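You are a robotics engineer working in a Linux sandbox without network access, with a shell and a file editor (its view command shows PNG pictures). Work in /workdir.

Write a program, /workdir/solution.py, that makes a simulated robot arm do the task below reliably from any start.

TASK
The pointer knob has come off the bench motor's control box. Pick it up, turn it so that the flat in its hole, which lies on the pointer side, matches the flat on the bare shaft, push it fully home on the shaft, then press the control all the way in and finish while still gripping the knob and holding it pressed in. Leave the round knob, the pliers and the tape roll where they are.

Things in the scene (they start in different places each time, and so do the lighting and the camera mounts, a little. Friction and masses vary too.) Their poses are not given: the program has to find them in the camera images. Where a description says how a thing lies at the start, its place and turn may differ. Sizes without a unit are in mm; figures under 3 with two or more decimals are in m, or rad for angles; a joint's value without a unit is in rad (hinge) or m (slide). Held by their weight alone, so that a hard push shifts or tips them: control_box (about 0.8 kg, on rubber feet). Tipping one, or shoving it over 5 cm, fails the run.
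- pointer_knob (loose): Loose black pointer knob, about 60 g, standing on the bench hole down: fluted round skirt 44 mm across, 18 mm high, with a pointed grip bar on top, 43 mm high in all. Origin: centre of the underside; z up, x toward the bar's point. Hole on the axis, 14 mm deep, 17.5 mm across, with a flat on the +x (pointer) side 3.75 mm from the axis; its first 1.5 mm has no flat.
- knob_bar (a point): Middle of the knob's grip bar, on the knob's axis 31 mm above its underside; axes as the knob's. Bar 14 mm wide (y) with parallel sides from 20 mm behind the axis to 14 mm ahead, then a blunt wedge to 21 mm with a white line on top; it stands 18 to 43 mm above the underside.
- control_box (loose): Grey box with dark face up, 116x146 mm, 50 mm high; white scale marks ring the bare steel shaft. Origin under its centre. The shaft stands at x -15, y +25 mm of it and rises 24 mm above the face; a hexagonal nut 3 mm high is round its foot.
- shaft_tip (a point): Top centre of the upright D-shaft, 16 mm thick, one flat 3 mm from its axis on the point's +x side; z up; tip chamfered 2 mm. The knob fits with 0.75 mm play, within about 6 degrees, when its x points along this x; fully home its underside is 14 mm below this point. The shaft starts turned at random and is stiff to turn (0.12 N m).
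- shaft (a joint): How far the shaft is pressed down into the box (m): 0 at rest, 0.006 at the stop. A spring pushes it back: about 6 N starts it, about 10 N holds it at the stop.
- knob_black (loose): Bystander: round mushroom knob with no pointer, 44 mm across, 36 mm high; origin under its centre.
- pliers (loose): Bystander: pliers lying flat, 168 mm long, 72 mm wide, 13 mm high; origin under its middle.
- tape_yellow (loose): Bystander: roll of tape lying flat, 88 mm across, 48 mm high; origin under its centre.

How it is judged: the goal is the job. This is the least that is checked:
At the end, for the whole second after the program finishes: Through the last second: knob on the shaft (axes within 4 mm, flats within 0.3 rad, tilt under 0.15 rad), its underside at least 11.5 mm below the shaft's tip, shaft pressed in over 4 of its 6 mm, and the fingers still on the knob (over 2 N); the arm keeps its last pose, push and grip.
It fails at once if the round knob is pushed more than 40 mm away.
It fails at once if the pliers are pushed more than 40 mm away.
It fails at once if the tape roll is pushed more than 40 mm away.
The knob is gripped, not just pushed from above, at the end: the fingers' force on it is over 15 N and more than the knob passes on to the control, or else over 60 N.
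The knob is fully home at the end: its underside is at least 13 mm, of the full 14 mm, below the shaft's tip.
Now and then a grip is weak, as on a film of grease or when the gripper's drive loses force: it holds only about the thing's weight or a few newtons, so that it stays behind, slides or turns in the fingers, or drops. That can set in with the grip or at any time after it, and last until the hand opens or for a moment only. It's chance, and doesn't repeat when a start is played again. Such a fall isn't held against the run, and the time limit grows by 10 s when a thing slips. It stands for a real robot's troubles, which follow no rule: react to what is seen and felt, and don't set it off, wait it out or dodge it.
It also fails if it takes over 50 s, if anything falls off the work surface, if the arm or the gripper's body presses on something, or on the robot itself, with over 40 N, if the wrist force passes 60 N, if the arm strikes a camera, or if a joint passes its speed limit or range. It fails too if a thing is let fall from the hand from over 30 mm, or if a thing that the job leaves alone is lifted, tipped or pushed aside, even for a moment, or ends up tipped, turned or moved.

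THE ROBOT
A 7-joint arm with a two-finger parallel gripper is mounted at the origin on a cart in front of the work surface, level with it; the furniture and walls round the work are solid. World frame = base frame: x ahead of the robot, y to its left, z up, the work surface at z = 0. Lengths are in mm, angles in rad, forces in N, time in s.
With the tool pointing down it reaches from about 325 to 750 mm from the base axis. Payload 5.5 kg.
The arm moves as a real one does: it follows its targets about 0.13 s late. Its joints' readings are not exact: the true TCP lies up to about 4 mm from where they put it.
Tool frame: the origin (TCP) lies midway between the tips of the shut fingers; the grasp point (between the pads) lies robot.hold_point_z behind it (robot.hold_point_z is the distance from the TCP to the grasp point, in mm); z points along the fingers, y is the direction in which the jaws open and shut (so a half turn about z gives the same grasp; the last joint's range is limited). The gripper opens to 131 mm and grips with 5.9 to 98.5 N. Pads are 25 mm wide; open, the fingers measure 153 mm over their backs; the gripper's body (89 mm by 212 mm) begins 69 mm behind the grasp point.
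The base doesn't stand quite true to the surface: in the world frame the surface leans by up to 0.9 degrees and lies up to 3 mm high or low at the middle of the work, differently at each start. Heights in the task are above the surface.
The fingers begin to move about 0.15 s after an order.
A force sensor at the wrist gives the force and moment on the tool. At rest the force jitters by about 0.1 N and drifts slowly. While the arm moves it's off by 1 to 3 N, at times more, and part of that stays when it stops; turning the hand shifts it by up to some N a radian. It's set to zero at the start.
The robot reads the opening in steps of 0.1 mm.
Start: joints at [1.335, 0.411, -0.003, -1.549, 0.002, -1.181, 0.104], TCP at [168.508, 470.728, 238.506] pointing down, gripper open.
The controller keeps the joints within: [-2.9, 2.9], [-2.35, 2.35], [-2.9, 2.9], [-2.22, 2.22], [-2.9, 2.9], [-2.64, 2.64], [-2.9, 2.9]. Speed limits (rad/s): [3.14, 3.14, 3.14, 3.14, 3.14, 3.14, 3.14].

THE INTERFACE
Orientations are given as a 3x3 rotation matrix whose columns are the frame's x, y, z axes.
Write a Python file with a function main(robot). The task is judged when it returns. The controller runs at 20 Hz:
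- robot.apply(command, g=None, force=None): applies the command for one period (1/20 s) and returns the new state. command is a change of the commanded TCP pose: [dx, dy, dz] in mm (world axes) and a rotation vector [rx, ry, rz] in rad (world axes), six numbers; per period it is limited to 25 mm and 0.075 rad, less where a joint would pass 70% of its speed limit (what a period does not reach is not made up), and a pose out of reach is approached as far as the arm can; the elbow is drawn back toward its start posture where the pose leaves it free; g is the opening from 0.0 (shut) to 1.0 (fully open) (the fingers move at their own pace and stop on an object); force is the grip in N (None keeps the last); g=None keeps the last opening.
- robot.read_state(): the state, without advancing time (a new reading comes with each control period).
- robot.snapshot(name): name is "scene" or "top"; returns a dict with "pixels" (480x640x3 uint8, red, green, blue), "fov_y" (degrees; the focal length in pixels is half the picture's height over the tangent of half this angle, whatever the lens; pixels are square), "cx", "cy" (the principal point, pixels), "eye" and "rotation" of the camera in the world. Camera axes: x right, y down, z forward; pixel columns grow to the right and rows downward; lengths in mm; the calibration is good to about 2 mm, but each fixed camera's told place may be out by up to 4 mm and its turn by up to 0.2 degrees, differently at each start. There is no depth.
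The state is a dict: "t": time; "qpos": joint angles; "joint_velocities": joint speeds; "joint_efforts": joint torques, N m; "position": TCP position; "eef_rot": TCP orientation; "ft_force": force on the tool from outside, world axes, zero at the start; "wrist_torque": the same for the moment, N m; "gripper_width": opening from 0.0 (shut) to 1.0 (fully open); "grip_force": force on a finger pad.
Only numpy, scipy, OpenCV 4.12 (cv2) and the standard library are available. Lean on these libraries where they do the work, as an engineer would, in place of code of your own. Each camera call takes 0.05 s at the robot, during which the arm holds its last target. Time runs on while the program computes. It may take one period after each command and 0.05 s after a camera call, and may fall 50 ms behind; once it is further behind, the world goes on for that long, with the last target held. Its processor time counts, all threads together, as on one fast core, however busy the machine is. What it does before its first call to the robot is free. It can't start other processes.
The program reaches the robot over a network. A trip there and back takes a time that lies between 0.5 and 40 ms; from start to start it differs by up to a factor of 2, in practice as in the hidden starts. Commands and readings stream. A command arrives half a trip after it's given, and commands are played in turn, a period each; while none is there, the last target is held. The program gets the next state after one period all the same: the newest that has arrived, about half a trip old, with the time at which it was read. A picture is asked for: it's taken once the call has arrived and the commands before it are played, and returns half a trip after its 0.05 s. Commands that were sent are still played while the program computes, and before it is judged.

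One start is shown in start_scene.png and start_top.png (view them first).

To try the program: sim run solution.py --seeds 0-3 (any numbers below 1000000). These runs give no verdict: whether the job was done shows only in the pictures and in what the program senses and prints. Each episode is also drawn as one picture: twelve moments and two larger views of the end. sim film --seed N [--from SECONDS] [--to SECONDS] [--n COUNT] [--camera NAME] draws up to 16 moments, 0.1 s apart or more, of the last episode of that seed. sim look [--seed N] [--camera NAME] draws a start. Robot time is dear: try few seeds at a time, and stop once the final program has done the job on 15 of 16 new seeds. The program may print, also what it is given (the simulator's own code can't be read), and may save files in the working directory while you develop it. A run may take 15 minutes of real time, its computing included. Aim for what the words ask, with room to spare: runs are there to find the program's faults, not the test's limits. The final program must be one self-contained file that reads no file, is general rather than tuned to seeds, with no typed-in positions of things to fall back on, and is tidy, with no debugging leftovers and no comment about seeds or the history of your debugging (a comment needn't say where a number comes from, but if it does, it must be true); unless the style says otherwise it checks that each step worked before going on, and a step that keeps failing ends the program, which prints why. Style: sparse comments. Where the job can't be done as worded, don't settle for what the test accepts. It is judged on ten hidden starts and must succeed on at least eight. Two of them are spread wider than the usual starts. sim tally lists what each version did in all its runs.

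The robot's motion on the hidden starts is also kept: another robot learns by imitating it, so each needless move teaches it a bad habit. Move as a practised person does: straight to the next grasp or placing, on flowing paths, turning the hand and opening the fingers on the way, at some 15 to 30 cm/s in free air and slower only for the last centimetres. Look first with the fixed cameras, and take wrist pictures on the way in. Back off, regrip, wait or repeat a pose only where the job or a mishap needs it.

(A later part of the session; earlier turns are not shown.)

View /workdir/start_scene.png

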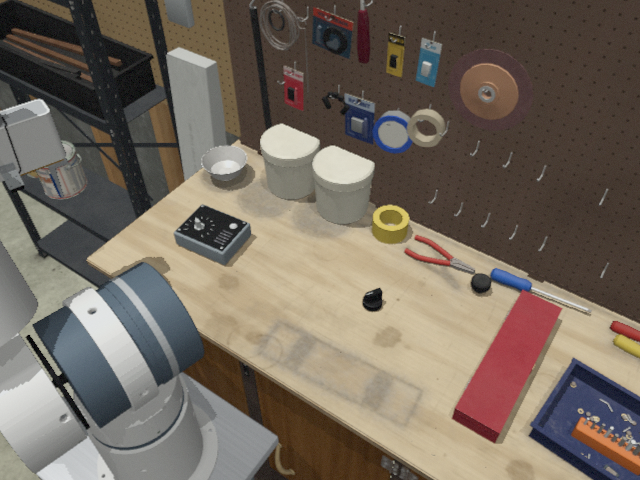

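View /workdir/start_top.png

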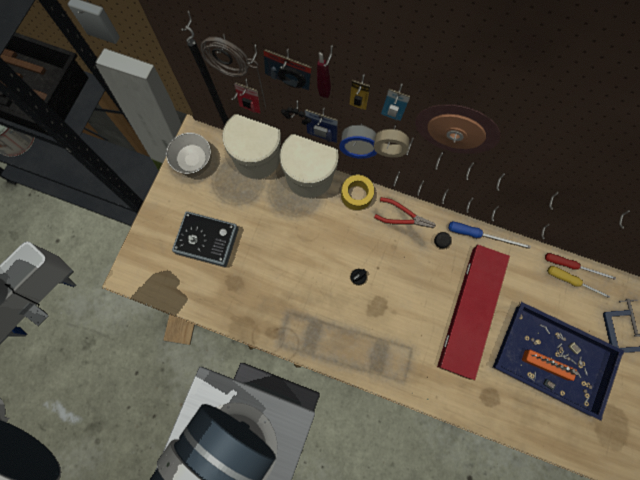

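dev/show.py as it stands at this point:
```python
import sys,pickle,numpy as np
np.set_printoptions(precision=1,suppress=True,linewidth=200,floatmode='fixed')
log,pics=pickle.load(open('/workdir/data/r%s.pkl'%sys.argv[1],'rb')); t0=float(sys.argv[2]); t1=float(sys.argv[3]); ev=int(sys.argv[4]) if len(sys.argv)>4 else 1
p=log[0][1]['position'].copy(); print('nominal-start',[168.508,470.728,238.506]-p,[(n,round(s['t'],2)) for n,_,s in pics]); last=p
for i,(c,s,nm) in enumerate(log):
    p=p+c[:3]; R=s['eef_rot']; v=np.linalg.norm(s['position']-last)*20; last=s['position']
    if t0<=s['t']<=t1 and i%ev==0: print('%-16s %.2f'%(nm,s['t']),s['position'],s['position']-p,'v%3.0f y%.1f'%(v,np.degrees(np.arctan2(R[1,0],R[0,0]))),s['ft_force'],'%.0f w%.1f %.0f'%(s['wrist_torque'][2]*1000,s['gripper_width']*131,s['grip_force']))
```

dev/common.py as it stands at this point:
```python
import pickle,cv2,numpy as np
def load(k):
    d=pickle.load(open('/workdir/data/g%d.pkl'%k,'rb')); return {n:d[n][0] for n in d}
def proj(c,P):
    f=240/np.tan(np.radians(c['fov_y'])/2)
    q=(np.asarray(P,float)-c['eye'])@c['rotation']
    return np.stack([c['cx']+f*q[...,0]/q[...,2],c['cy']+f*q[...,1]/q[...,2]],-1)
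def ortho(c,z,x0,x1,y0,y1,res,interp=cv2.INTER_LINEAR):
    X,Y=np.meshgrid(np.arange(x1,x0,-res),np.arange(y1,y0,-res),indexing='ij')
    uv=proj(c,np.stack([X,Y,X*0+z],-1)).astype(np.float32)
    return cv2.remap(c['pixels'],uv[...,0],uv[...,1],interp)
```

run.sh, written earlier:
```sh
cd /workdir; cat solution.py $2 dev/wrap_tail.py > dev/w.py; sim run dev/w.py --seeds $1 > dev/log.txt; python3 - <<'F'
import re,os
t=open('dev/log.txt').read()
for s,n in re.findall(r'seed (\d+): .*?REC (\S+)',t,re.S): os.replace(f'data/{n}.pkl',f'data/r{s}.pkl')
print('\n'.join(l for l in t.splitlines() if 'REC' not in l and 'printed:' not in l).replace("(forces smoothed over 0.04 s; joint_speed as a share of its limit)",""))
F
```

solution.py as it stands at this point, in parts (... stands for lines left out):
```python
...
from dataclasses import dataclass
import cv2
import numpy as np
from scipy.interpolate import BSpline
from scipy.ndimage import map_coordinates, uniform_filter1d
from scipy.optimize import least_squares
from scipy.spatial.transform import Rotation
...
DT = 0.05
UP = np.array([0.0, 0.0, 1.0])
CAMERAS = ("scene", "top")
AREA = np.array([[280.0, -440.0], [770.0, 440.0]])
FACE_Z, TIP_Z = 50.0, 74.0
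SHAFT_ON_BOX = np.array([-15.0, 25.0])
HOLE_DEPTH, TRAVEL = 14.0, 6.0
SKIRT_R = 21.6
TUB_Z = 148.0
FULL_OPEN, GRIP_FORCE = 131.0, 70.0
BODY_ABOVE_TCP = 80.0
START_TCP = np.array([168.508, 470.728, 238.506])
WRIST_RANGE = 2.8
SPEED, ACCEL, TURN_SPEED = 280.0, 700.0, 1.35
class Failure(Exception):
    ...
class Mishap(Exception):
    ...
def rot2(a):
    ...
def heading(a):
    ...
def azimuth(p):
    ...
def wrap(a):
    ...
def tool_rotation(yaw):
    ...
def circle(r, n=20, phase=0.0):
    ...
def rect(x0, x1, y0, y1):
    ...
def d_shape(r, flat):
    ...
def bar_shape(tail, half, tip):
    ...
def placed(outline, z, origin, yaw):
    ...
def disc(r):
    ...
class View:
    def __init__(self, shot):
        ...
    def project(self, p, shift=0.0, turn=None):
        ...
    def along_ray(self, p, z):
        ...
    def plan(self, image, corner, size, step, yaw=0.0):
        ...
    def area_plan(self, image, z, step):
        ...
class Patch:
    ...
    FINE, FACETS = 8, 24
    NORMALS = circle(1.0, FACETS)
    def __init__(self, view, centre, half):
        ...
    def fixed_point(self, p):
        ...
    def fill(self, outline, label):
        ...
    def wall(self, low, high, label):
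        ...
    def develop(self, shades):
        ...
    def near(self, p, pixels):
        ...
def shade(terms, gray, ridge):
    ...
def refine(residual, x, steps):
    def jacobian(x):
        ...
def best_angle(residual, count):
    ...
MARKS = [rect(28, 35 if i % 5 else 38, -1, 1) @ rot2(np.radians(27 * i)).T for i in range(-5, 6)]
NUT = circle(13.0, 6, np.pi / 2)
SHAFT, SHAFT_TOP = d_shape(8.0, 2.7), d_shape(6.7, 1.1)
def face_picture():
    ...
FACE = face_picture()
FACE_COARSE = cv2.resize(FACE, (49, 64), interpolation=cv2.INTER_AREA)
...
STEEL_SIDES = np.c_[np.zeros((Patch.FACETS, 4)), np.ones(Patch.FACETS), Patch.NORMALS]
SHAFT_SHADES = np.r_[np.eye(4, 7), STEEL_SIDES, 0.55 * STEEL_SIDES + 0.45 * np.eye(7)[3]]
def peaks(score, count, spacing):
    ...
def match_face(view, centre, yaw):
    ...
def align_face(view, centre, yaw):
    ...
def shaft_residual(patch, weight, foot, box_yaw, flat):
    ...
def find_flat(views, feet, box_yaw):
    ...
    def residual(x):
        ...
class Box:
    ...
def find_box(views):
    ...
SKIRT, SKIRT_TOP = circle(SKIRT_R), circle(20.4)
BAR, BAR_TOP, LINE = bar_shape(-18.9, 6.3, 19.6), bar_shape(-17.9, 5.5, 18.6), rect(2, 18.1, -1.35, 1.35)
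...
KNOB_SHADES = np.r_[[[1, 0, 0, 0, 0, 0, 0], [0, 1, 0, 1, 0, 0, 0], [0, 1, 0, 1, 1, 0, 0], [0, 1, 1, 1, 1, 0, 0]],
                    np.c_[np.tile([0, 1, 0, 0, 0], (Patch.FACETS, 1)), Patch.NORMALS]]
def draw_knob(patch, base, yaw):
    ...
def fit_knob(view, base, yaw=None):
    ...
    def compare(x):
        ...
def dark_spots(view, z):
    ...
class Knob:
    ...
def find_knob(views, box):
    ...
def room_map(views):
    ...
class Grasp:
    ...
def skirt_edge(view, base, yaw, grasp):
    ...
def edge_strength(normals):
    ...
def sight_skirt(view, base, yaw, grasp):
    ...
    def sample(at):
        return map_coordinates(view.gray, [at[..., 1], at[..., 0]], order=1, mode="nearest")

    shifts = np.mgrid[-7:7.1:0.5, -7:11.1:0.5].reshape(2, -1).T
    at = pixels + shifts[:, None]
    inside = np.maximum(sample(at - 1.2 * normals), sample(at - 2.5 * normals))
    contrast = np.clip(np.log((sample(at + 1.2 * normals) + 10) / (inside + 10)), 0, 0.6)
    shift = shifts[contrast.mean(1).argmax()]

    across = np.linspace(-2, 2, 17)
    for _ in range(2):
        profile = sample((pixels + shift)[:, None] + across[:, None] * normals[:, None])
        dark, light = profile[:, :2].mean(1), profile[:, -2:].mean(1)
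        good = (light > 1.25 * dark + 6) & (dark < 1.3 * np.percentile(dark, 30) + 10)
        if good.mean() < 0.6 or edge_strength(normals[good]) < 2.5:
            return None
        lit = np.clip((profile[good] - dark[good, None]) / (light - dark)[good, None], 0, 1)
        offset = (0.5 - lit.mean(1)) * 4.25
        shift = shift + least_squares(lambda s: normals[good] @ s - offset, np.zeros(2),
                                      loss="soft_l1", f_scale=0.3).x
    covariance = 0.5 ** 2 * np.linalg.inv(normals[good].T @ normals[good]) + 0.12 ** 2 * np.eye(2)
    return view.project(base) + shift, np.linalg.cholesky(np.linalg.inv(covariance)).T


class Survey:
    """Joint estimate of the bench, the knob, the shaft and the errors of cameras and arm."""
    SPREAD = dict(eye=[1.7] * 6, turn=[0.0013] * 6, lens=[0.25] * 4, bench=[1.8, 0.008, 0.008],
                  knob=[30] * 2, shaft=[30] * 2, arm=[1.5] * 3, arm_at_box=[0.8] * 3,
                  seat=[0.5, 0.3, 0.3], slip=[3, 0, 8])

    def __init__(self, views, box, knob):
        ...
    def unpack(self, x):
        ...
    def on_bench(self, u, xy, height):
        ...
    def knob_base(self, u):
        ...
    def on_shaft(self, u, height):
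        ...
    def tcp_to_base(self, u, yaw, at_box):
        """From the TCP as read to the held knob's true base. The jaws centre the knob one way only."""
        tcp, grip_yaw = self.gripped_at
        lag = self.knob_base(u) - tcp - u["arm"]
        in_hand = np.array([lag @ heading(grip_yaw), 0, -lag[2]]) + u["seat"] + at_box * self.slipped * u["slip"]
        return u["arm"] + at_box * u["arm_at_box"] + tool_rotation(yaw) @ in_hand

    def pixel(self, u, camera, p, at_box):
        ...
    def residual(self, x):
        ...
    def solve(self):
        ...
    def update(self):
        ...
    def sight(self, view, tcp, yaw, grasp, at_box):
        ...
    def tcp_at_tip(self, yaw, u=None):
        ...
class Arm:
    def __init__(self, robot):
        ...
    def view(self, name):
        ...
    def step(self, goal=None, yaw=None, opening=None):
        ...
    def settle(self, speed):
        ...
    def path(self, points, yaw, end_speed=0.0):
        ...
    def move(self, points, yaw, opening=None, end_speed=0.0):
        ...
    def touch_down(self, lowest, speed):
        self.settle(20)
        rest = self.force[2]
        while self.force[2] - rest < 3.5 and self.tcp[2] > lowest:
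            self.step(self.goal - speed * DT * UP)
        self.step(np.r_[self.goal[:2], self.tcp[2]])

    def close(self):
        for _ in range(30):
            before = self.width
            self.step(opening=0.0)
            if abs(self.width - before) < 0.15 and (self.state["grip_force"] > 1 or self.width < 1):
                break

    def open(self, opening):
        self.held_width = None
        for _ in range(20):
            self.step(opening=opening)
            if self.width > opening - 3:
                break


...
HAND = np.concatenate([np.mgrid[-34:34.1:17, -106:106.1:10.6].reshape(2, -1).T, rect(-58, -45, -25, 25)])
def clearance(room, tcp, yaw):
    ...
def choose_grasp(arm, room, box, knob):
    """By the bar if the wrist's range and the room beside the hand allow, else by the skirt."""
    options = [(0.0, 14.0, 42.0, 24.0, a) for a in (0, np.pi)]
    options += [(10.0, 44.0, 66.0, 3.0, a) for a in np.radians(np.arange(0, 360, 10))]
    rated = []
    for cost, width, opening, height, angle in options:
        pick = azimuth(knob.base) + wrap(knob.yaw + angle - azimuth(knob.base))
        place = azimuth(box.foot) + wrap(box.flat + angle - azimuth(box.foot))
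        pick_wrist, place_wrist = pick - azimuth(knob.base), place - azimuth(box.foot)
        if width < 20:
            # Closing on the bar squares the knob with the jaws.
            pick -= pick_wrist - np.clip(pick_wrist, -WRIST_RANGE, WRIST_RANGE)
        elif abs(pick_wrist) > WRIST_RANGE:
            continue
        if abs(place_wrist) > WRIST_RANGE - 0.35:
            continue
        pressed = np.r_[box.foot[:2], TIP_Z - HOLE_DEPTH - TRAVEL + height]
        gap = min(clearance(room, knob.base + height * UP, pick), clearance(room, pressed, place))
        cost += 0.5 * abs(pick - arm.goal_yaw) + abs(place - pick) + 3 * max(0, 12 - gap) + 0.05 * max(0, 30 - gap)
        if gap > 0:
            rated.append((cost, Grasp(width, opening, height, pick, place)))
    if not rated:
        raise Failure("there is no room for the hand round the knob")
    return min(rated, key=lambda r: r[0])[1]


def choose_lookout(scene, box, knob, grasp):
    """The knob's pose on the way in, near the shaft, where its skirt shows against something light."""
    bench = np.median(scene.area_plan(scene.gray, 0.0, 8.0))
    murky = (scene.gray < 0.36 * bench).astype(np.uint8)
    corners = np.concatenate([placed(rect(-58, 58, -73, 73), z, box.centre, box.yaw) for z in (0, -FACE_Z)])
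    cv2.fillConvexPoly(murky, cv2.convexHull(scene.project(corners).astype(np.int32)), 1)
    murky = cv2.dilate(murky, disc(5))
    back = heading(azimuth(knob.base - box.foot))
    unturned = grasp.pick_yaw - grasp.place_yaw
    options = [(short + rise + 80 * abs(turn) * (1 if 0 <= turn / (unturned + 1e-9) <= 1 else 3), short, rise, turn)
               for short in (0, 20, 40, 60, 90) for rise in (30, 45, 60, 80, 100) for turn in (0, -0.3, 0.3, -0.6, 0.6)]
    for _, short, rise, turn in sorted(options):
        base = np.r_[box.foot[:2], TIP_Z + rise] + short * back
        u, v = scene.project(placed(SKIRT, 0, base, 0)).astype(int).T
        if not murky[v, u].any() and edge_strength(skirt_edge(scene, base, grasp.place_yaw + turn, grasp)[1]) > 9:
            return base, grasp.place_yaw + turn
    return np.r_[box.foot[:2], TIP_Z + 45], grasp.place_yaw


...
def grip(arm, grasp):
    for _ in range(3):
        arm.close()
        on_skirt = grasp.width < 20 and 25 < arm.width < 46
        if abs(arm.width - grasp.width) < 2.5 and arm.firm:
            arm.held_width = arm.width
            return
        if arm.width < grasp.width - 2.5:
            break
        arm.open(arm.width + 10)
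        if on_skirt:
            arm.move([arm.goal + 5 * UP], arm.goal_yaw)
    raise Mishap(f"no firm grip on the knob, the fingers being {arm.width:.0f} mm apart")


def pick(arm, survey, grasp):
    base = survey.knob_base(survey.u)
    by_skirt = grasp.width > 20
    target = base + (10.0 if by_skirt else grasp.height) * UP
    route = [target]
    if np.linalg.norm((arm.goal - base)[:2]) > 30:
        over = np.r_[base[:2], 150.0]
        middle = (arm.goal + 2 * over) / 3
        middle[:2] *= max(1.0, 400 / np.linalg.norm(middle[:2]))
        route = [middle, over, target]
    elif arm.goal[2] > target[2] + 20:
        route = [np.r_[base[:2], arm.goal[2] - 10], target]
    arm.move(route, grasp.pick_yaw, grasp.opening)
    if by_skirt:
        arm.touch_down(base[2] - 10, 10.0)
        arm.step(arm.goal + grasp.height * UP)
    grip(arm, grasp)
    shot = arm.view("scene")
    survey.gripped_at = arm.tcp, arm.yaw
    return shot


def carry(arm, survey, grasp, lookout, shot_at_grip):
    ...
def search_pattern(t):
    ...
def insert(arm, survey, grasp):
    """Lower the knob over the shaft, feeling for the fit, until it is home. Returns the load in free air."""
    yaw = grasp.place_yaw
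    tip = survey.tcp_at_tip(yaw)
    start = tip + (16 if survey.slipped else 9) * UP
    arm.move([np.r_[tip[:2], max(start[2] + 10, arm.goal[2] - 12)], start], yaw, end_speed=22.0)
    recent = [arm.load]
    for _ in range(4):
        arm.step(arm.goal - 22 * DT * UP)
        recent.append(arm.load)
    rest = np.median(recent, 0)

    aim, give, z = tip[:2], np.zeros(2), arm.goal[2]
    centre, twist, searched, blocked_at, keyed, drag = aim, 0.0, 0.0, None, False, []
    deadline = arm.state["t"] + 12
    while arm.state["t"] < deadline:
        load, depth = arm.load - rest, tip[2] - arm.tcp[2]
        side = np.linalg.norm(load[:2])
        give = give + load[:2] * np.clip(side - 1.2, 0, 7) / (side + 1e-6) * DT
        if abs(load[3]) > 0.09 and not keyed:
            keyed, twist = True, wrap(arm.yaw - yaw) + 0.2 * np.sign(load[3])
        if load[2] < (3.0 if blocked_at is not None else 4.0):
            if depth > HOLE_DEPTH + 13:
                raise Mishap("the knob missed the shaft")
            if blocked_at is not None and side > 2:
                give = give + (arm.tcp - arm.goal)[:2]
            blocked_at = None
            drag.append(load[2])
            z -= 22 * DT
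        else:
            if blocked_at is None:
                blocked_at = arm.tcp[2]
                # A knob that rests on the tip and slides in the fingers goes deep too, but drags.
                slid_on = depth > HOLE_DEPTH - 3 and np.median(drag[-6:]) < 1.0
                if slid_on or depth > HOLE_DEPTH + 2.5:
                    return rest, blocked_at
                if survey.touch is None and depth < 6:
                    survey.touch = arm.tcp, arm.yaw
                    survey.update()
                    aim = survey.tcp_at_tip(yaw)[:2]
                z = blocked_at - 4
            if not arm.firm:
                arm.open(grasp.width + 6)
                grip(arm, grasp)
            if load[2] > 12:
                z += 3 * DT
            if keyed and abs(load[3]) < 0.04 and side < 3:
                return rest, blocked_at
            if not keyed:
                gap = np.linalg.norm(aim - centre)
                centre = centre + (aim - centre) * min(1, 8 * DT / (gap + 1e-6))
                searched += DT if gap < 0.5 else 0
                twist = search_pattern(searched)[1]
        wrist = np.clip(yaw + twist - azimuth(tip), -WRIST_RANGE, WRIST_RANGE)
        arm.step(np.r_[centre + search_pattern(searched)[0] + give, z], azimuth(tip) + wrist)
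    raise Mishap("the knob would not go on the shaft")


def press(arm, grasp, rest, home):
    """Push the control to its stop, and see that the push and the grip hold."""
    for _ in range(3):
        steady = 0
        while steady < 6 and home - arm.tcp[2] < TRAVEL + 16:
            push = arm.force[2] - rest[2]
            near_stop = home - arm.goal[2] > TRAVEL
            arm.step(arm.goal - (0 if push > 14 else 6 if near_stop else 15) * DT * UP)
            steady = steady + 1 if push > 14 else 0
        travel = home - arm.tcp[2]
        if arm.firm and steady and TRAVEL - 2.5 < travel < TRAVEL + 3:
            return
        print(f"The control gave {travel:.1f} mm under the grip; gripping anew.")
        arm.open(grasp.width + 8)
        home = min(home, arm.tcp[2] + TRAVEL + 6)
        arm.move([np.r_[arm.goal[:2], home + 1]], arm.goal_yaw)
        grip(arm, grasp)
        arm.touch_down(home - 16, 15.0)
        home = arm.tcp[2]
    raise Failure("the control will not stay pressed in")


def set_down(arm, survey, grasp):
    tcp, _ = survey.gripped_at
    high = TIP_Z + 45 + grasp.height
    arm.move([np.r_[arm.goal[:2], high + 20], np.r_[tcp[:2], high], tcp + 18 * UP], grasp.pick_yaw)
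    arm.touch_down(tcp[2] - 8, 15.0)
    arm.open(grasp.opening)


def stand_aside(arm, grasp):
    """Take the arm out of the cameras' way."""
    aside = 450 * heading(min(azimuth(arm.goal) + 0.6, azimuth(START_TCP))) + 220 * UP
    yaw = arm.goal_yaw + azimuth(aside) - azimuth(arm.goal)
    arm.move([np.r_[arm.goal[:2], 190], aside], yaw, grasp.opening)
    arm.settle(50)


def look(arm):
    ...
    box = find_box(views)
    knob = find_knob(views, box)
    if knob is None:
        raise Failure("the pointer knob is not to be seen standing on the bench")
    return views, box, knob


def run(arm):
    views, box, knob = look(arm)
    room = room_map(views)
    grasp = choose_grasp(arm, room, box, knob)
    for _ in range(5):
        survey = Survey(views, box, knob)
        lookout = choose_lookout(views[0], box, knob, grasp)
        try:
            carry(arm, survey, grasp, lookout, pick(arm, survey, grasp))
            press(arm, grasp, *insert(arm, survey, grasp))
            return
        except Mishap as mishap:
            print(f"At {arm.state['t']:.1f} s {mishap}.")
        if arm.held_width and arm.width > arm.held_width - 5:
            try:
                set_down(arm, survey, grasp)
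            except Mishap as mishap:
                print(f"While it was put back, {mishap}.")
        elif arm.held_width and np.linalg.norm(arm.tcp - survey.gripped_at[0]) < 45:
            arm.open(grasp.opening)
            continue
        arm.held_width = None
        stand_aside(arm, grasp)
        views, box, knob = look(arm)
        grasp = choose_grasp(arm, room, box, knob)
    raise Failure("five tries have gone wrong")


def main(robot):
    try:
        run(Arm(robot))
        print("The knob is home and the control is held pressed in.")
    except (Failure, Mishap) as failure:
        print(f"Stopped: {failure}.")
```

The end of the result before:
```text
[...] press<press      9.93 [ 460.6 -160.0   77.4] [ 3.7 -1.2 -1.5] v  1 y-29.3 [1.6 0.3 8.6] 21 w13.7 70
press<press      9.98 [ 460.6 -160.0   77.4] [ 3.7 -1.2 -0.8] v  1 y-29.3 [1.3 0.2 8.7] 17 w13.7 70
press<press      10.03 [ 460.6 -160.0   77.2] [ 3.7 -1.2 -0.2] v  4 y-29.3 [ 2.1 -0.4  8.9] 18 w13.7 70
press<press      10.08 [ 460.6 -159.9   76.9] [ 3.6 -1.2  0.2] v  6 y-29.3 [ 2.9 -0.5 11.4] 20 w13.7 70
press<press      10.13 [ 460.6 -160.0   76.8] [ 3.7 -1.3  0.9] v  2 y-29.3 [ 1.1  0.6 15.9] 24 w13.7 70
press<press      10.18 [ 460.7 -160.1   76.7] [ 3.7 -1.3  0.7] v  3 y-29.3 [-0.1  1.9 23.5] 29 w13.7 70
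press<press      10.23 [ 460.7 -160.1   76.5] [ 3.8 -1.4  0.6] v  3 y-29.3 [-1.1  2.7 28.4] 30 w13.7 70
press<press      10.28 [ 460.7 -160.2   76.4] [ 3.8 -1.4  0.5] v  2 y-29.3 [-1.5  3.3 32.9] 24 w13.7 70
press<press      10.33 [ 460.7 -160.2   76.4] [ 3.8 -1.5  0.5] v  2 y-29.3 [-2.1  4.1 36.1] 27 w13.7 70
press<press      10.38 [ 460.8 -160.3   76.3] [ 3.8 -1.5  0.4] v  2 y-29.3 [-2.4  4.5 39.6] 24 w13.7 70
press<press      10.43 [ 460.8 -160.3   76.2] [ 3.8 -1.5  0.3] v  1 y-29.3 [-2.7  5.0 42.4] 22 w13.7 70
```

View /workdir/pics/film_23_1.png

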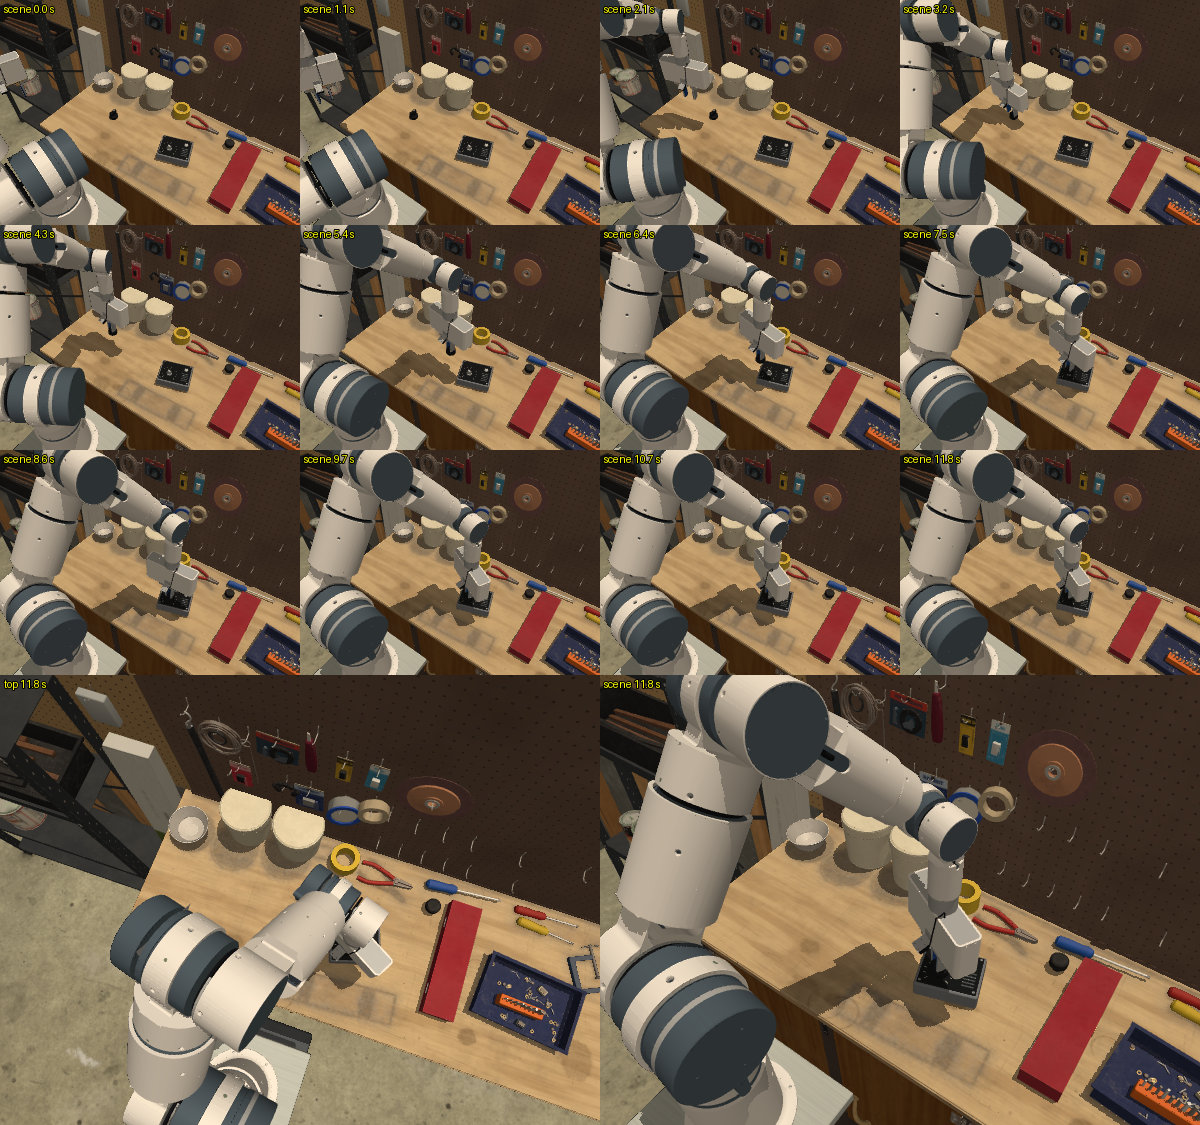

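```bash
cd /workdir; cat > dev/ed.py <<'E'
s=open('/workdir/solution.py').read()
def rep(a,b):
    global s
    assert s.count(a)==1,(a,s.count(a)); s=s.replace(a,b)
def between(a,b,new):
    global s
    i=s.index(a); j=s.index(b,i); s=s[:i]+new+s[j:]
def save(): open('/workdir/solution.py','w').write(s)
E
python3 - <<'E'
import sys; sys.path.insert(0,'dev')
from ed import *
rep("""    arm.move([np.r_[tip[:2], max(start[2] + 10, arm.goal[2] - 12)], start], yaw, end_speed=22.0)
""","""    # The arm wanders for a moment after a bend, so the last stretch is straight.
    over = np.r_[tip[:2], max(start[2] + 24, arm.goal[2] - 12)]
    arm.move([over, start + 14 * UP, start], yaw, end_speed=22.0)
""")
rep("for rise in (30, 45, 60, 80, 100)","for rise in (40, 55, 70, 85, 100)")
rep("drag.append(load[2])","drag.append(load[2] - 0.5 * side)")
rep("""                    aim = survey.tcp_at_tip(yaw)[:2]
                z = blocked_at - 4
""","""                    tip = survey.tcp_at_tip(yaw)
                z = blocked_at - 3
""")
rep("""    aim, give, z = tip[:2], np.zeros(2), arm.goal[2]
    centre, twist, searched, blocked_at, keyed, drag = aim, 0.0, 0.0, None, False, []
""","""    centre, give, z = tip[:2], np.zeros(2), arm.goal[2]
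    twist, searched, blocked_at, keyed, drag = 0.0, 0.0, None, False, []
""")
rep("""                gap = np.linalg.norm(aim - centre)
                centre = centre + (aim - centre) * min""","""                gap = np.linalg.norm(tip[:2] - centre)
                centre = centre + (tip[:2] - centre) * min""")
rep("""            if load[2] > 12:
                z += 3 * DT
""","""            z += np.clip(0.4 * (load[2] - 10), 0, 5) * DT
""")
between("        while steady < 6 and","        travel = home","""        deadline = arm.state["t"] + 6
        while steady < 7 and arm.state["t"] < deadline and home - arm.tcp[2] < TRAVEL + 16:
            push = arm.force[2] - rest[2]
            if push < 11.5:
                speed = 4 if home - min(arm.goal[2], arm.tcp[2] - 1) > TRAVEL - 0.5 else 14
            else:
                speed = 0.25 * (np.clip(push, 17, 24) - push)
            arm.step(arm.goal - speed * DT * UP)
            steady = steady + 1 if 14.5 < push < 30 else 0
""")
rep("if arm.firm and steady and","if arm.firm and steady == 7 and")
save()
E
for i in 0 1 2 3 8; do cp data/r$i.pkl data/old$i.pkl; done
bash dev/run.sh 4-7,9-12 dev/dbg.py | grep -v drawn
```

```text
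seed 4: ran (11.66 s, 0.28 s of it while the program computed)
  peaks : {'wrist_N': 22.68, 'joint_speed': 0.48}
    t 7.5 w 14.0 sight [False, True] misfit 6.7 False [573.13 125.78  98.5 ] flat -12
    t 9.5 home at [ -0.03  -0.08 -13.7 ] twist -0 touch None
    t 10.3 travel 6.3 [-3.6   1.58 23.35 -0.01]
    The knob is home and the control is held pressed in.
seed 5: ran (11.52 s, 0.47 s of it while the program computed)
  peaks : {'wrist_N': 12.45, 'joint_speed': 0.23}
    At 7.2 s no firm grip on the knob, the fingers being 41 mm apart.
    Stopped: the control box is not to be seen.
seed 6: ran (12.47 s, 0.29 s of it while the program computed)
  peaks : {'wrist_N': 49.62, 'joint_speed': 0.51}
    t 7.7 w 14.0 sight [False, True] misfit 8.9 False [434.84 163.72  98.91] flat -29
    t 9.8 home at [  0.12  -0.01 -11.99] twist -0 touch None
    t 11.2 travel 5.8 [-3.43  3.02 24.59 -0.01]
    The knob is home and the control is held pressed in.
seed 7: ran (11.86 s, 0.23 s of it while the program computed)
  peaks : {'wrist_N': 16.61, 'joint_speed': 0.29}
    t 5.9 w 14.0 sight [False, True] misfit 9.0 False [ 480.29 -110.6    94.7 ] flat -14
    t 9.8 home at [ -0.98   1.72 -10.21] twist -18 touch None
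    t 10.5 travel 5.8 [ 0.75  0.99 17.53  0.05]
    The knob is home and the control is held pressed in.
seed 9: ran (10.6 s, 0.27 s of it while the program computed)
  peaks : {'wrist_N': 20.43, 'joint_speed': 0.18}
    t 6.0 w 14.0 sight [False, True] misfit 13.6 False [489.27 -69.66  92.64] flat -2
    t 8.5 home at [-2.85 -0.95 -9.16] twist 6 touch [ 0.11 -1.23  4.72]
    t 9.3 travel 5.5 [-3.29  3.53 20.46  0.  ]
    The knob is home and the control is held pressed in.
seed 10: ran (40.68 s, 2.17 s of it while the program computed)
  peaks : {'wrist_N': 26.82, 'joint_speed': 0.21}
    At 5.4 s no firm grip on the knob, the fingers being 41 mm apart.
    At 13.0 s no firm grip on the knob, the fingers being 40 mm apart.
    At 21.1 s no firm grip on the knob, the fingers being 41 mm apart.
    At 28.7 s no firm grip on the knob, the fingers being 40 mm apart.
    At 36.3 s no firm grip on the knob, the fingers being 40 mm apart.
    Stopped: five tries have gone wrong.
seed 11: ran (12.27 s, 0.24 s of it while the program computed)
  peaks : {'wrist_N': 20.38, 'joint_speed': 0.3}
    t 8.0 w 14.0 sight [False, True] misfit 7.4 False [459.22 228.38  93.85] flat -15
    t 10.1 home at [  0.61   0.56 -15.52] twist -0 touch None
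    t 10.9 travel 5.6 [-2.81  0.84 19.45  0.02]
    The knob is home and the control is held pressed in.
seed 12: ran (11.48 s, 0.4 s of it while the program computed)
  peaks : {'wrist_N': 18.4, 'joint_speed': 0.49}
    t 7.2 w 14.0 sight [False, True] misfit 7.4 False [ 543.1  -134.2    97.27] flat 9
    t 9.4 home at [ -0.56   0.06 -14.97] twist -0 touch None
    t 10.2 travel 5.7 [-3.62  2.93 18.33  0.01]
    The knob is home and the control is held pressed in.
8 run
```

```bash
cd /workdir; python3 dev/show.py 6 9.5 12; python3 dev/show.py 10 2.6 5.5 2
cat > dev/lines.py <<'E'
import sys; sys.path[:0]=['dev','.']
from common import load; from solution import *
from scipy.optimize import minimize_scalar
def edge(v,A,B,n=120):
    P=np.linspace(A,B,n); uv=v.project(P); d=uv[-1]-uv[0]; d/=np.linalg.norm(d); nn=np.array([-d[1],d[0]]); t=np.arange(-7,7.01,.25); out=[]
    for p in uv:
        if not(12<p[0]<628 and 12<p[1]<468): continue
        q=p+t[:,None,None]*nn+np.arange(-3,4)[None,:,None]*d; pr=map_coordinates(v.rgb[...,0].astype(float),[q[...,1],q[...,0]],order=1).mean(1)
        g=np.abs(np.gradient(pr)); i=g[6:-6].argmax()+6; w=g[i-6:i+7]**2; out.append(p+nn*(w@t[i-6:i+7])/w.sum())
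    return np.array(out)
for n in CAMERAS:
    E=[]
    for k in range(16):
        v=View(load(k)[n]); E.append((edge(v,[243,440,0],[243,-900,0]),v))
    ks=[]
    for e,v in E:
        x=(e-v.c)/v.f
        def res(p):
            u=x*(1-p[0]*(x**2).sum(1,keepdims=True)); return (u@[np.cos(p[1]),np.sin(p[1])]-p[2])*v.f
        d=x[-1]-x[0]; a=np.arctan2(d[0],-d[1]); r=least_squares(res,[0,a,np.median(x@[np.cos(a),np.sin(a)])],loss='cauchy',f_scale=.2); ks.append(r.x[0])
    print(n,np.round(ks,3),np.median(ks))
E
python3 dev/lines.py
```

```text
nominal-start [1.9 2.9 2.4] [('scene', 0.06), ('top', 0.12), ('scene', 4.63), ('scene', 7.71)]
insert<insert    9.51 [434.9 163.7  92.1] [2.0 2.9 5.4] v 22 y-28.7 [ 0.1 -2.0 -0.8] 60 w13.7 70
insert<insert    9.56 [434.9 163.7  91.0] [2.0 2.9 5.4] v 22 y-28.7 [ 0.4 -2.1 -0.3] 55 w13.7 70
insert<insert    9.61 [434.9 163.7  89.9] [2.0 2.9 5.4] v 22 y-28.7 [ 0.6 -1.9  0.2] 57 w13.7 70
insert<insert    9.66 [434.9 163.7  88.8] [2.0 2.9 5.4] v 22 y-28.7 [ 0.8 -1.6 -0.6] 49 w13.7 70
insert<insert    9.71 [434.9 163.7  87.7] [2.0 2.9 5.4] v 22 y-28.7 [-0.1 -1.2  0.0] 40 w13.7 70
insert<insert    9.76 [435.0 163.7  86.9] [2.1 2.9 5.7] v 16 y-28.7 [-1.2 -1.6  5.9] 52 w13.7 70
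press<press      9.81 [435.0 163.7  85.9] [2.1 2.9 5.4] v 20 y-28.7 [-1.0 -1.5  6.6] 40 w13.7 70
press<press      9.86 [434.9 163.7  84.8] [2.0 2.9 5.0] v 22 y-28.7 [-1.4 -0.9  6.4] 35 w13.7 70
press<press      9.91 [434.9 163.7  84.0] [2.0 2.9 4.8] v 17 y-28.7 [-1.7 -0.9  7.5] 44 w13.7 70
press<press      9.96 [434.9 163.7  83.2] [2.0 2.9 4.8] v 15 y-28.7 [-2.3 -1.0  7.6] 41 w13.7 70
press<press      10.01 [434.9 163.7  82.5] [2.0 2.9 4.3] v 14 y-28.7 [-2.0 -0.8  8.2] 31 w13.7 70
press<press      10.06 [434.9 163.7  81.9] [2.0 2.9 3.8] v 13 y-28.7 [-2.2 -0.7  8.8] 30 w13.7 70
press<press      10.11 [435.0 163.7  81.4] [2.1 2.9 3.5] v 10 y-28.7 [-2.9 -0.1 15.1] 29 w13.7 70
press<press      10.16 [435.0 163.7  81.3] [2.1 2.9 3.5] v  3 y-28.7 [-3.8  0.1 20.1] 26 w13.7 70
press<press      10.21 [435.2 163.7  81.1] [2.2 2.9 3.3] v  4 y-28.7 [-5.4  0.3 28.3] 29 w13.7 70
press<press      10.26 [435.2 163.7  81.0] [2.3 2.9 3.1] v  3 y-28.7 [-6.1  0.9 33.4] 23 w13.7 70
press<press      10.31 [435.3 163.6  80.8] [2.4 2.9 2.8] v  3 y-28.7 [-7.4  1.2 39.9] 37 w13.7 70
press<press      10.36 [435.3 163.6  80.7] [2.4 2.8 2.5] v  2 y-28.7 [-8.5  2.3 45.0] 23 w13.7 70
press<press      10.41 [435.4 163.6  80.6] [2.5 2.8 2.2] v  2 y-28.6 [-9.2  2.4 49.8] 29 w13.7 70
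press<press      10.46 [435.4 163.6  80.6] [2.5 2.8 1.8] v  0 y-28.6 [-8.9  2.6 49.1] 34 w13.7 70
press<press      10.51 [435.3 163.6  80.7] [2.4 2.8 1.6] v  1 y-28.6 [-8.4  2.6 46.3] 29 w13.7 70
press<press      10.56 [435.3 163.6  80.7] [2.4 2.8 1.4] v  2 y-28.6 [-7.5  2.2 42.8] 29 w13.7 70
press<press      10.61 [435.2 163.6  80.8] [2.3 2.8 1.2] v  2 y-28.6 [-6.9  1.9 39.4] 31 w13.7 70
press<press      10.66 [435.2 163.6  80.9] [2.3 2.8 1.1] v  2 y-28.6 [-6.1  1.8 36.6] 41 w13.7 70
press<press      10.71 [435.2 163.6  80.9] [2.3 2.8 1.0] v  1 y-28.6 [-5.4  1.6 33.8] 31 w13.7 70
press<press      10.76 [435.1 163.6  81.0] [2.2 2.8 0.9] v  1 y-28.6 [-5.2  1.5 31.5] 31 w13.7 70
press<press      10.81 [435.1 163.6  81.0] [2.2 2.8 0.9] v  1 y-28.6 [-4.6  1.6 29.4] 41 w13.7 70
press<press      10.86 [435.1 163.6  81.1] [2.2 2.8 0.8] v  1 y-28.6 [-3.9  1.7 28.0] 31 w13.7 70
press<press      10.91 [435.1 163.6  81.1] [2.1 2.8 0.8] v  1 y-28.6 [-3.9  1.5 26.9] 32 w13.7 70
press<press      10.96 [435.1 163.6  81.1] [2.2 2.8 0.8] v  0 y-28.6 [-3.7  1.6 26.3] 30 w13.7 70
press<press      11.01 [435.0 163.6  81.1] [2.1 2.8 0.8] v  0 y-28.6 [-3.6  1.7 25.6] 36 w13.7 70
press<press      11.06 [435.0 163.6  81.1] [2.1 2.8 0.8] v  0 y-28.6 [-3.4  1.7 25.0] 29 w13.7 70
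press<press      11.11 [435.0 163.6  81.2] [2.1 2.8 0.7] v  0 y-28.6 [-3.2  1.5 24.8] 36 w13.7 70
press<press      11.16 [435.0 163.6  81.2] [2.1 2.8 0.7] v  0 y-28.7 [-3.3  1.5 24.5] 34 w13.7 70
nominal-start [ 1.1 -0.4  0.3] [('scene', 0.07), ('top', 0.14), ('scene', 8.04), ('top', 8.12), ('scene', 15.64), ('top', 15.72), ('scene', 23.76), ('top', 23.84), ('scene', 31.33), ('top', 31.42), ('scene', 38.94), ('top', 39.02)]
move<pick        2.61 [574.1 242.2 152.1] [-23.9  10.4  30.5] v275 y15.1 [2.5 0.9 1.1] 7 w66.0 0
move<pick        2.71 [590.5 230.9 134.6] [-17.7   4.8  35.9] v269 y11.9 [0.6 0.3 0.5] -5 w66.0 0
move<pick        2.81 [603.4 223.3 112.6] [-10.8   0.5  35.9] v263 y9.0 [ 1.1  1.8 -1.0] -11 w66.0 0
move<pick        2.91 [611.1 218.5  89.7] [-6.3 -2.5 32.3] v240 y6.8 [ 0.9  1.1 -0.4] 5 w66.0 0
move<pick        3.01 [616.3 216.5  69.2] [-2.6 -3.6 27.8] v201 y5.8 [ 1.3  0.8 -1.3] -7 w66.0 0
move<pick        3.11 [621.3 216.5  52.9] [ 1.6 -3.2 24.1] v163 y5.5 [ 0.6 -0.5 -0.6] -7 w66.0 0
move<pick        3.21 [621.5 217.5  37.5] [ 1.5 -2.0 17.8] v151 y5.6 [-0.0 -0.4 -0.7] 2 w66.0 0
move<pick        3.31 [621.1 218.5  25.7] [ 1.1 -0.9 11.7] v107 y5.7 [ 0.2  0.7 -1.3] -9 w66.0 0
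move<pick        3.41 [621.3 218.8  18.1] [ 1.2 -0.7  6.5] v 67 y5.7 [0.4 0.4 0.0] -4 w66.0 0
move<pick        3.51 [621.3 218.9  13.9] [ 1.2 -0.6  2.9] v 34 y5.7 [ 0.1 -0.1 -0.6] 1 w66.0 0
settle<touch_down 3.61 [621.5 219.0  12.3] [ 1.4 -0.4  1.3] v 11 y5.7 [ 0.4  0.4 -0.2] 1 w66.0 0
touch_down<pick  3.71 [621.2 218.9  11.0] [ 1.1 -0.6  1.0] v 17 y5.7 [0.6 0.3 0.8] 7 w66.0 0
touch_down<pick  3.81 [620.8 218.8   9.7] [ 0.7 -0.6  0.7] v 12 y5.7 [0.7 0.1 0.5] 18 w66.0 0
touch_down<pick  3.91 [620.7 218.8   8.4] [ 0.6 -0.7  0.5] v 13 y5.7 [0.4 0.0 0.0] 6 w66.0 0
touch_down<pick  4.01 [620.6 218.7   7.3] [ 0.5 -0.7  0.3] v 11 y5.7 [0.6 0.6 0.2] 1 w66.0 0
touch_down<pick  4.11 [620.5 218.7   6.1] [ 0.4 -0.8  0.2] v 11 y5.7 [ 0.8  0.6 -0.5] 7 w66.0 0
touch_down<pick  4.21 [620.4 218.7   5.1] [ 0.3 -0.8  0.1] v 11 y5.7 [ 0.2  0.5 -0.1] 7 w66.0 0
touch_down<pick  4.31 [620.4 218.7   4.0] [ 0.3 -0.8  0.1] v 10 y5.7 [0.2 0.5 0.1] -4 w66.0 0
touch_down<pick  4.41 [620.6 218.8   3.6] [ 0.5 -0.7  0.6] v  5 y5.7 [0.3 0.2 0.2] 1 w66.0 0
touch_down<pick  4.51 [621.1 218.9   3.4] [ 0.9 -0.5  1.4] v  4 y5.8 [-0.5 -0.2  3.5] 27 w66.0 2
pick<run         4.61 [621.1 218.9   3.3] [ 1.0 -0.5 -2.8] v  1 y5.8 [-2.4 -0.3  8.4] 118 w66.0 4
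open<grip        4.71 [621.2 219.1   3.7] [ 1.1 -0.4 -2.4] v  7 y5.7 [ 0.4 -0.1 -1.2] -2 w66.0 0
open<grip        4.81 [622.6 219.7   6.1] [ 2.5  0.2 -0.0] v 31 y5.7 [0.5 0.2 0.5] -13 w65.1 0
open<grip        4.91 [622.3 219.5   6.5] [2.2 0.1 0.4] v 10 y5.7 [-0.0  0.3 -0.1] 5 w68.8 0
close<grip       5.01 [621.7 219.3   6.2] [ 1.6 -0.2  0.1] v  6 y5.7 [-0.1  0.1 -0.3] -4 w75.2 0
close<grip       5.11 [621.5 219.2   6.2] [ 1.4 -0.3  0.1] v  2 y5.7 [ 0.2  0.1 -0.4] -15 w76.0 0
close<grip       5.21 [621.4 219.1   6.3] [ 1.3 -0.3  0.2] v  1 y5.7 [-0.1  0.5 -0.4] -10 w68.1 0
close<grip       5.31 [621.3 219.0   6.3] [ 1.2 -0.4  0.2] v  2 y5.7 [-0.0  0.0 -0.1] -19 w46.7 0
close<grip       5.41 [621.2 219.0   6.4] [ 1.1 -0.4  0.3] v  2 y5.7 [ 0.3  0.5 -0.4] -12 w40.6 70
scene [-0.002  0.002 -0.008  0.006 -0.007 -0.002  0.002 -0.002 -0.005  0.002
  0.001  0.002 -0.     0.001 -0.003 -0.008] -0.001027939841829994
top [-0.003 -0.    -0.003 -0.001 -0.022 -0.034 -0.006 -0.001 -0.003 -0.007
 -0.002 -0.002 -0.003 -0.003  0.024 -0.026] -0.0032214387396327622
```

```bash
cd /workdir; cat > dev/replay.py <<'E'
import sys,pickle,glob,re; sys.path[:0]=['dev','.']
from solution import *
np.set_printoptions(precision=1,suppress=True,linewidth=220,floatmode='fixed')
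yw=lambda s:azimuth(s['eef_rot'][:,0])
def cases():
  for f in sorted(glob.glob('data/r*.pkl'),key=lambda f:int(re.findall(r'\d+',f)[0])):
    log,pics=pickle.load(open(f,'rb'))
    if len(pics)!=4 or log[-1][1]['grip_force']<50 or pics[3][0]!='scene': continue
    views=[View(p[1]) for p in pics[:2]]; box=find_box(views); knob=find_knob(views,box); sv=Survey(views,box,knob)
    w=pics[2][2]['gripper_width']*131; g=Grasp(14 if w<20 else 41,40,24 if w<20 else 3,0,0); sv.gripped_at=pics[2][2]['position'],yw(pics[2][2])
    for i in(2,3):
        s=pics[i][2]; b=[l[1] for l in log if l[1]['t']<s['t']][-1]; sv.sight(View(pics[i][1]),(s['position']+b['position'])/2,yw(s),g,i==3)
    e=log[-1][1]; yield f,sv,e['position']+[0,0,20.2],yw(e)
if __name__=='__main__':
  C=list(cases()); pickle.dump(C,open('data/cases.pk','wb')); E=[];U=[]
  for f,sv,truth,y in C:
    fit=least_squares(sv.residual,sv.x); sv.x=fit.x; u=sv.unpack(fit.x); t=sv.tcp_at_tip(y,u)
    J=np.array([(sv.tcp_at_tip(y,sv.unpack(fit.x+d))-t)/1e-3 for d in np.eye(len(fit.x))*1e-3]).T
    sd=np.sqrt(np.diag(J@np.linalg.pinv(fit.jac.T@fit.jac)@J.T)); E.append(truth-t)
    f2=least_squares(lambda x:np.r_[sv.residual(x),(sv.tcp_at_tip(y,sv.unpack(x))-truth)/[.6,.6,.3]],fit.x); U.append(f2.x)
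    print(f,'err',truth-t,'sd',sd,'mis %.1f %.1f'%(2*fit.cost,2*f2.cost),(truth-sv.gripped_at[0])[:2],sv.unpack(f2.x)['bench']*[1,57,57])
  print(np.mean(E,0),np.std(E,0))
  U=np.array(U)
  for k,a,b in zip(sv.SPREAD,np.split(U.mean(0),sv.cuts),np.split(U.std(0),sv.cuts)): print(k,a,b)
E
export OMP_NUM_THREADS=1 OPENBLAS_NUM_THREADS=1; python3 dev/replay.py
```

```text
data/r0.pkl err [ 0.3 -0.0  1.8] sd [1.3 1.3 1.5] mis 13.5 18.7 [ 48.3 207.1] [ 2.2 -0.1  0.4]
data/r1.pkl err [-0.7 -0.6  2.5] sd [1.2 0.9 1.8] mis 15.7 18.0 [ -39.2 -367.8] [ 1.9 -0.2 -0.1]
data/r2.pkl err [-0.2 -0.3  0.7] sd [1.3 0.8 1.7] mis 13.1 13.4 [ 172.4 -362.2] [ 1.3 -0.2  0.3]
data/r3.pkl err [ 0.2 -0.2 -0.5] sd [1.5 0.8 1.9] mis 4.9 5.2 [  41.5 -382.5] [-0.2  0.0  0.1]
data/r4.pkl err [ 0.7 -0.2  0.2] sd [1.2 1.1 1.5] mis 6.7 7.6 [-26.7 213.1] [ 0.7 -0.0 -0.1]
data/r6.pkl err [ 0.2 -0.1  2.4] sd [1.1 1.3 1.8] mis 8.9 15.5 [-189.5  294.4] [ 2.7 -0.3  0.2]
data/r7.pkl err [-0.3  2.7  4.2] sd [1.3 0.9 1.8] mis 9.0 42.1 [ -23.5 -410.7] [ 0.8 -0.2  0.1]
data/r8.pkl err [ 0.5 -0.0  0.4] sd [1.5 1.6 2.0] mis 5.1 5.9 [ 38.7 419.1] [ 1.4 -0.2 -0.3]
data/r9.pkl err [-2.7 -1.2  5.5] sd [1.3 1.0 1.8] mis 13.6 24.3 [-116.4 -328.5] [ 1.9 -0.2 -0.4]
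data/r11.pkl err [ 0.9  0.7 -0.9] sd [1.3 1.4 1.9] mis 7.4 7.8 [-99.9 424.6] [-0.5  0.1 -0.4]
data/r12.pkl err [-0.4 -0.0 -0.5] sd [1.5 0.8 1.9] mis 7.4 8.2 [ -28.2 -317.7] [ 0.9  0.1 -0.2]
[-0.1  0.1  1.5] [0.9 0.9 2.0]
eye [ 0.1 -0.6 -0.5 -0.1 -0.5 -0.1] [0.6 0.3 0.5 0.6 0.4 0.2]
turn [ 0.3 -0.6 -0.0  0.2 -0.4 -0.1] [0.5 0.6 0.2 0.6 0.5 0.2]
lens [-0.2 -0.3  0.1 -0.2] [0.4 0.3 0.2 0.4]
bench [ 0.7 -0.2 -0.1] [0.5 0.3 0.6]
knob [-0.0 -0.1] [0.1 0.0]
shaft [-0.0 -0.1] [0.1 0.1]
arm [-0.0  0.9 -0.0] [0.6 0.4 0.0]
arm_at_box [0.3 0.3 0.3] [0.6 0.5 0.2]
seat [ 0.1 -0.2 -0.3] [0.8 0.2 0.2]
slip [0.0 0.0 0.0] [0.0 0.0 0.0]
```

```bash
cd /workdir; export OMP_NUM_THREADS=1 OPENBLAS_NUM_THREADS=1; python3 - <<'E'
import sys,pickle; sys.path[:0]=['dev','.']
from solution import *
for k in (10,5):
  log,pics=pickle.load(open('data/r%d.pkl'%k,'rb')); box=None
  for i in range(0,len(pics),2):
    views=[View(p[1]) for p in pics[i:i+2]]
    box=box or find_box(views); kn=find_knob(views,box); print(kn.base.round(1),np.degrees(kn.yaw).round(1))
  print([(round(np.degrees(azimuth(a[1]['eef_rot'][:,0]))),round(a[1]['gripper_width']*131,1)) for a,b in zip(log[1:],log) if a[1]['grip_force']>60 and b[1]['grip_force']<60])
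cv2.imwrite('pics/a.png',np.hstack([p[1]['pixels'] for p in pics[2:4]])[...,::-1])
E
```

View /workdir/pics/a.png

```text
[622.6 220.4   0. ] 105.8
[622.1 226.5   0. ] 107.5
[622.7 232.9   0. ] 105.9
[622.2 238.9   0. ] 106.5
[622.8 245.6   0. ] 105.1
[623.5 251.6   0. ] 103.0
[(6, 40.8), (-3, 40.6), (6, 40.8), (-4, 40.8), (-5, 40.8)]
[ 631.3 -316.9    0. ] 84.6
[ 630.4 -314.     0. ] 84.8
[(15, 40.6)]
```

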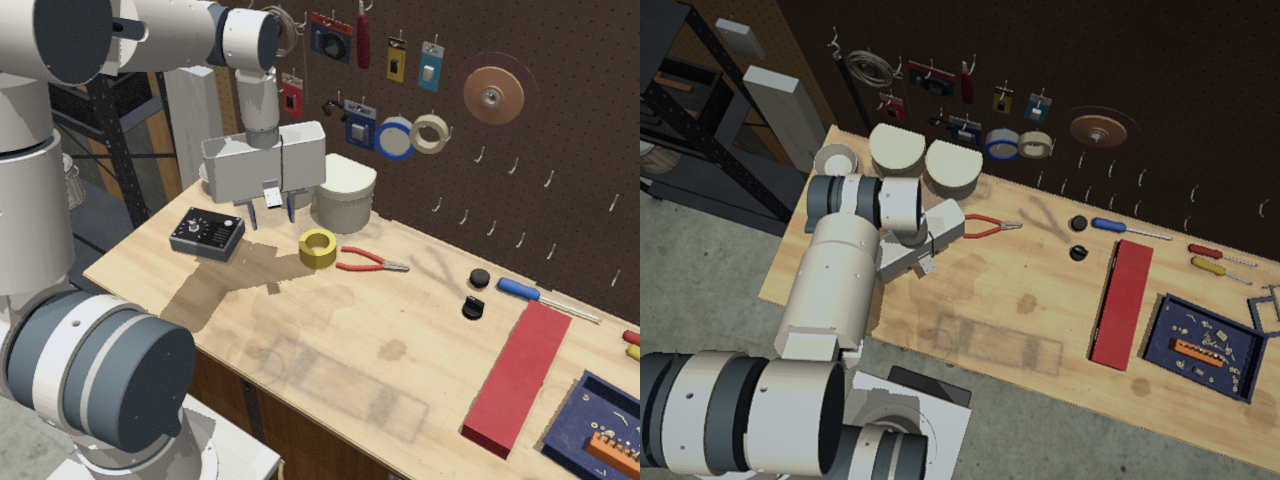

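```bash
cd /workdir; python3 - <<'E'
import sys; sys.path.insert(0,'dev')
from ed import *
between("    def close(self):","    def open(self","""    def close(self):
        for i in range(24):
            before = self.width
            self.step(opening=0.0)
            if i > 4 and abs(self.width - before) < 0.15:
                break

""")
rep("(10.0, 44.0, 66.0, 3.0, a)","(10.0, 41.0, 68.0, 3.0, a)")
rep("if abs(arm.width - grasp.width) < 2.5 and arm.firm:","if abs(arm.width - grasp.width) < 3 and arm.firm:")
rep("if arm.width < grasp.width - 2.5:","if arm.width < grasp.width - 3:")
rep("depth > HOLE_DEPTH - 3 and","depth > HOLE_DEPTH - 4.5 and")
rep("""        return u["arm"] + at_box * u["arm_at_box"] + tool""","""        return u["arm"] + at_box * (u["arm_at_box"] - self.SAG * UP) + tool""")
rep("""slip=[3, 0, 8])
""","""slip=[3, 0, 8])
    SAG = 1.2
""")
between("            if push < 11.5:","            steady = steady + 1","""            # The stop is very stiff, so the last of the travel is crept through.
            slack = arm.goal[2] - (home - TRAVEL + 1.5) if push < 11 else 0
            creep = np.clip(0.3 * (np.clip(push, 17, 26) - push), -5, 2.2) * DT
            arm.step(arm.goal - (min(slack, 14 * DT) if slack > 0.15 else creep) * UP)
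""")
rep("""steady + 1 if 14.5 < push < 30 else 0""","""steady + 1 if 14 < push < 32 else 0""")
rep("""        deadline = arm.state["t"] + 6
""","""        deadline = arm.state["t"] + 5
""")
between("def stand_aside","def run(arm)",'''def stand_aside(arm, grasp, places):
    """Take the arm out of the cameras' way to the places."""
    aside = 450 * heading(min(max(map(azimuth, places)) + 0.65, azimuth(START_TCP))) + 220 * UP
    yaw = arm.goal_yaw + azimuth(aside) - azimuth(arm.goal)
    over = np.r_[arm.goal[:2], 190]
    arm.move([over, waypoint(over, aside), aside], yaw, grasp.opening)
    arm.settle(50)


def look(arm, box=None):
    views = [arm.view(name)[0] for name in CAMERAS]
    box = box or find_box(views)
    knob = find_knob(views, box)
    if knob is None:
        raise Failure("the pointer knob is not to be seen standing on the bench")
    return views, box, knob


''')
rep("""        middle = (arm.goal + 2 * over) / 3
        middle[:2] *= max(1.0, 400 / np.linalg.norm(middle[:2]))
        route = [middle, over, target]
""","""        route = [waypoint(arm.goal, over), over, target]
""")
rep("""def choose_lookout(""",'''def waypoint(start, end):
    """A point on the way that keeps the hand well out from the base."""
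    point = (start + 2 * end) / 3
    point[:2] *= max(1.0, 400 / np.linalg.norm(point[:2]))
    return point


def choose_lookout(''')
between("def run(arm)","def main(",'''def run(arm):
    views, box, knob = look(arm)
    room, backdrop = room_map(views), views[0]
    grasp = choose_grasp(arm, room, box, knob)
    for _ in range(5):
        survey = Survey(views, box, knob)
        lookout = choose_lookout(backdrop, box, knob, grasp)
        at_box = False
        try:
            carry(arm, survey, grasp, lookout, pick(arm, survey, grasp))
            at_box = True
            press(arm, grasp, *insert(arm, survey, grasp))
            return
        except Mishap as mishap:
            print(f"At {arm.state['t']:.1f} s {mishap}.")
        if arm.held_width and arm.width > arm.held_width - 5:
            try:
                set_down(arm, survey, grasp)
            except Mishap as mishap:
                print(f"While it was being put back, {mishap}.")
        elif arm.held_width and np.linalg.norm(arm.tcp - survey.gripped_at[0]) < 45:
            # It has stayed behind, right under the hand.
            arm.open(grasp.opening)
            continue
        arm.held_width = None
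        stand_aside(arm, grasp, [arm.goal, box.foot] if at_box else [arm.goal])
        views, box, knob = look(arm, None if at_box else box)
        grasp = choose_grasp(arm, room, box, knob)
    raise Failure("five tries have gone wrong")


''')
save()
E
bash dev/run.sh 5,10,13,14,15 dev/dbg.py | grep -v drawn
```

```text
seed 5: ran (16.37 s, 0.26 s of it while the program computed)
  peaks : {'wrist_N': 19.12, 'joint_speed': 0.32}
    t 10.4 w 41.0 sight [] misfit 2.3 False [462.2  324.39  77.85] flat 17
    t 12.8 home at [  1.06  -1.69 -10.79] twist 12 touch [0.3  0.17 3.17]
    t 15.1 travel 5.8 [-2.01  2.28 18.45  0.01]
    The knob is home and the control is held pressed in.
seed 10: ran (14.86 s, 0.38 s of it while the program computed)
  peaks : {'wrist_N': 16.41, 'joint_speed': 0.32}
    t 7.7 w 41.0 sight [] misfit 2.0 False [ 543.87 -137.28   80.69] flat 23
    t 12.3 home at [ -1.49  -6.05 -16.31] twist 23 touch [ 0.15 -0.09 -1.78]
    t 13.5 travel 5.4 [-0.71  0.81 16.79 -0.03]
    The knob is home and the control is held pressed in.
seed 13: ran (11.62 s, 0.28 s of it while the program computed)
  peaks : {'wrist_N': 30.08, 'joint_speed': 0.19}
    t 7.2 w 41.0 sight [True] misfit 11.4 False [ 440.33 -112.53   75.18] flat 18
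    t 9.0 home at [  0.03  -0.03 -13.5 ] twist -0 touch None
    t 10.3 travel 6.4 [-2.59  4.16 26.15 -0.02]
    The knob is home and the control is held pressed in.
seed 14: ran (12.63 s, 0.32 s of it while the program computed)
  peaks : {'wrist_N': 19.49, 'joint_speed': 0.24}
    t 7.7 w 14.0 sight [True] misfit 17.9 False [404.45 156.55  94.94] flat 36
    t 10.0 home at [  0.65   0.78 -16.89] twist -0 touch None
    t 11.3 travel 6.1 [ 3.09  4.07 18.53  0.04]
    The knob is home and the control is held pressed in.
seed 15: ran (11.9 s, 0.37 s of it while the program computed)
  peaks : {'wrist_N': 19.77, 'joint_speed': 0.24}
    t 7.2 w 14.0 sight [False, True] misfit 11.4 False [402.85 152.79  98.38] flat 11
    t 9.3 home at [  0.81   1.07 -15.37] twist -0 touch None
    t 10.6 travel 6.0 [ 3.16  6.21 18.76  0.01]
    The knob is home and the control is held pressed in.
5 run
```

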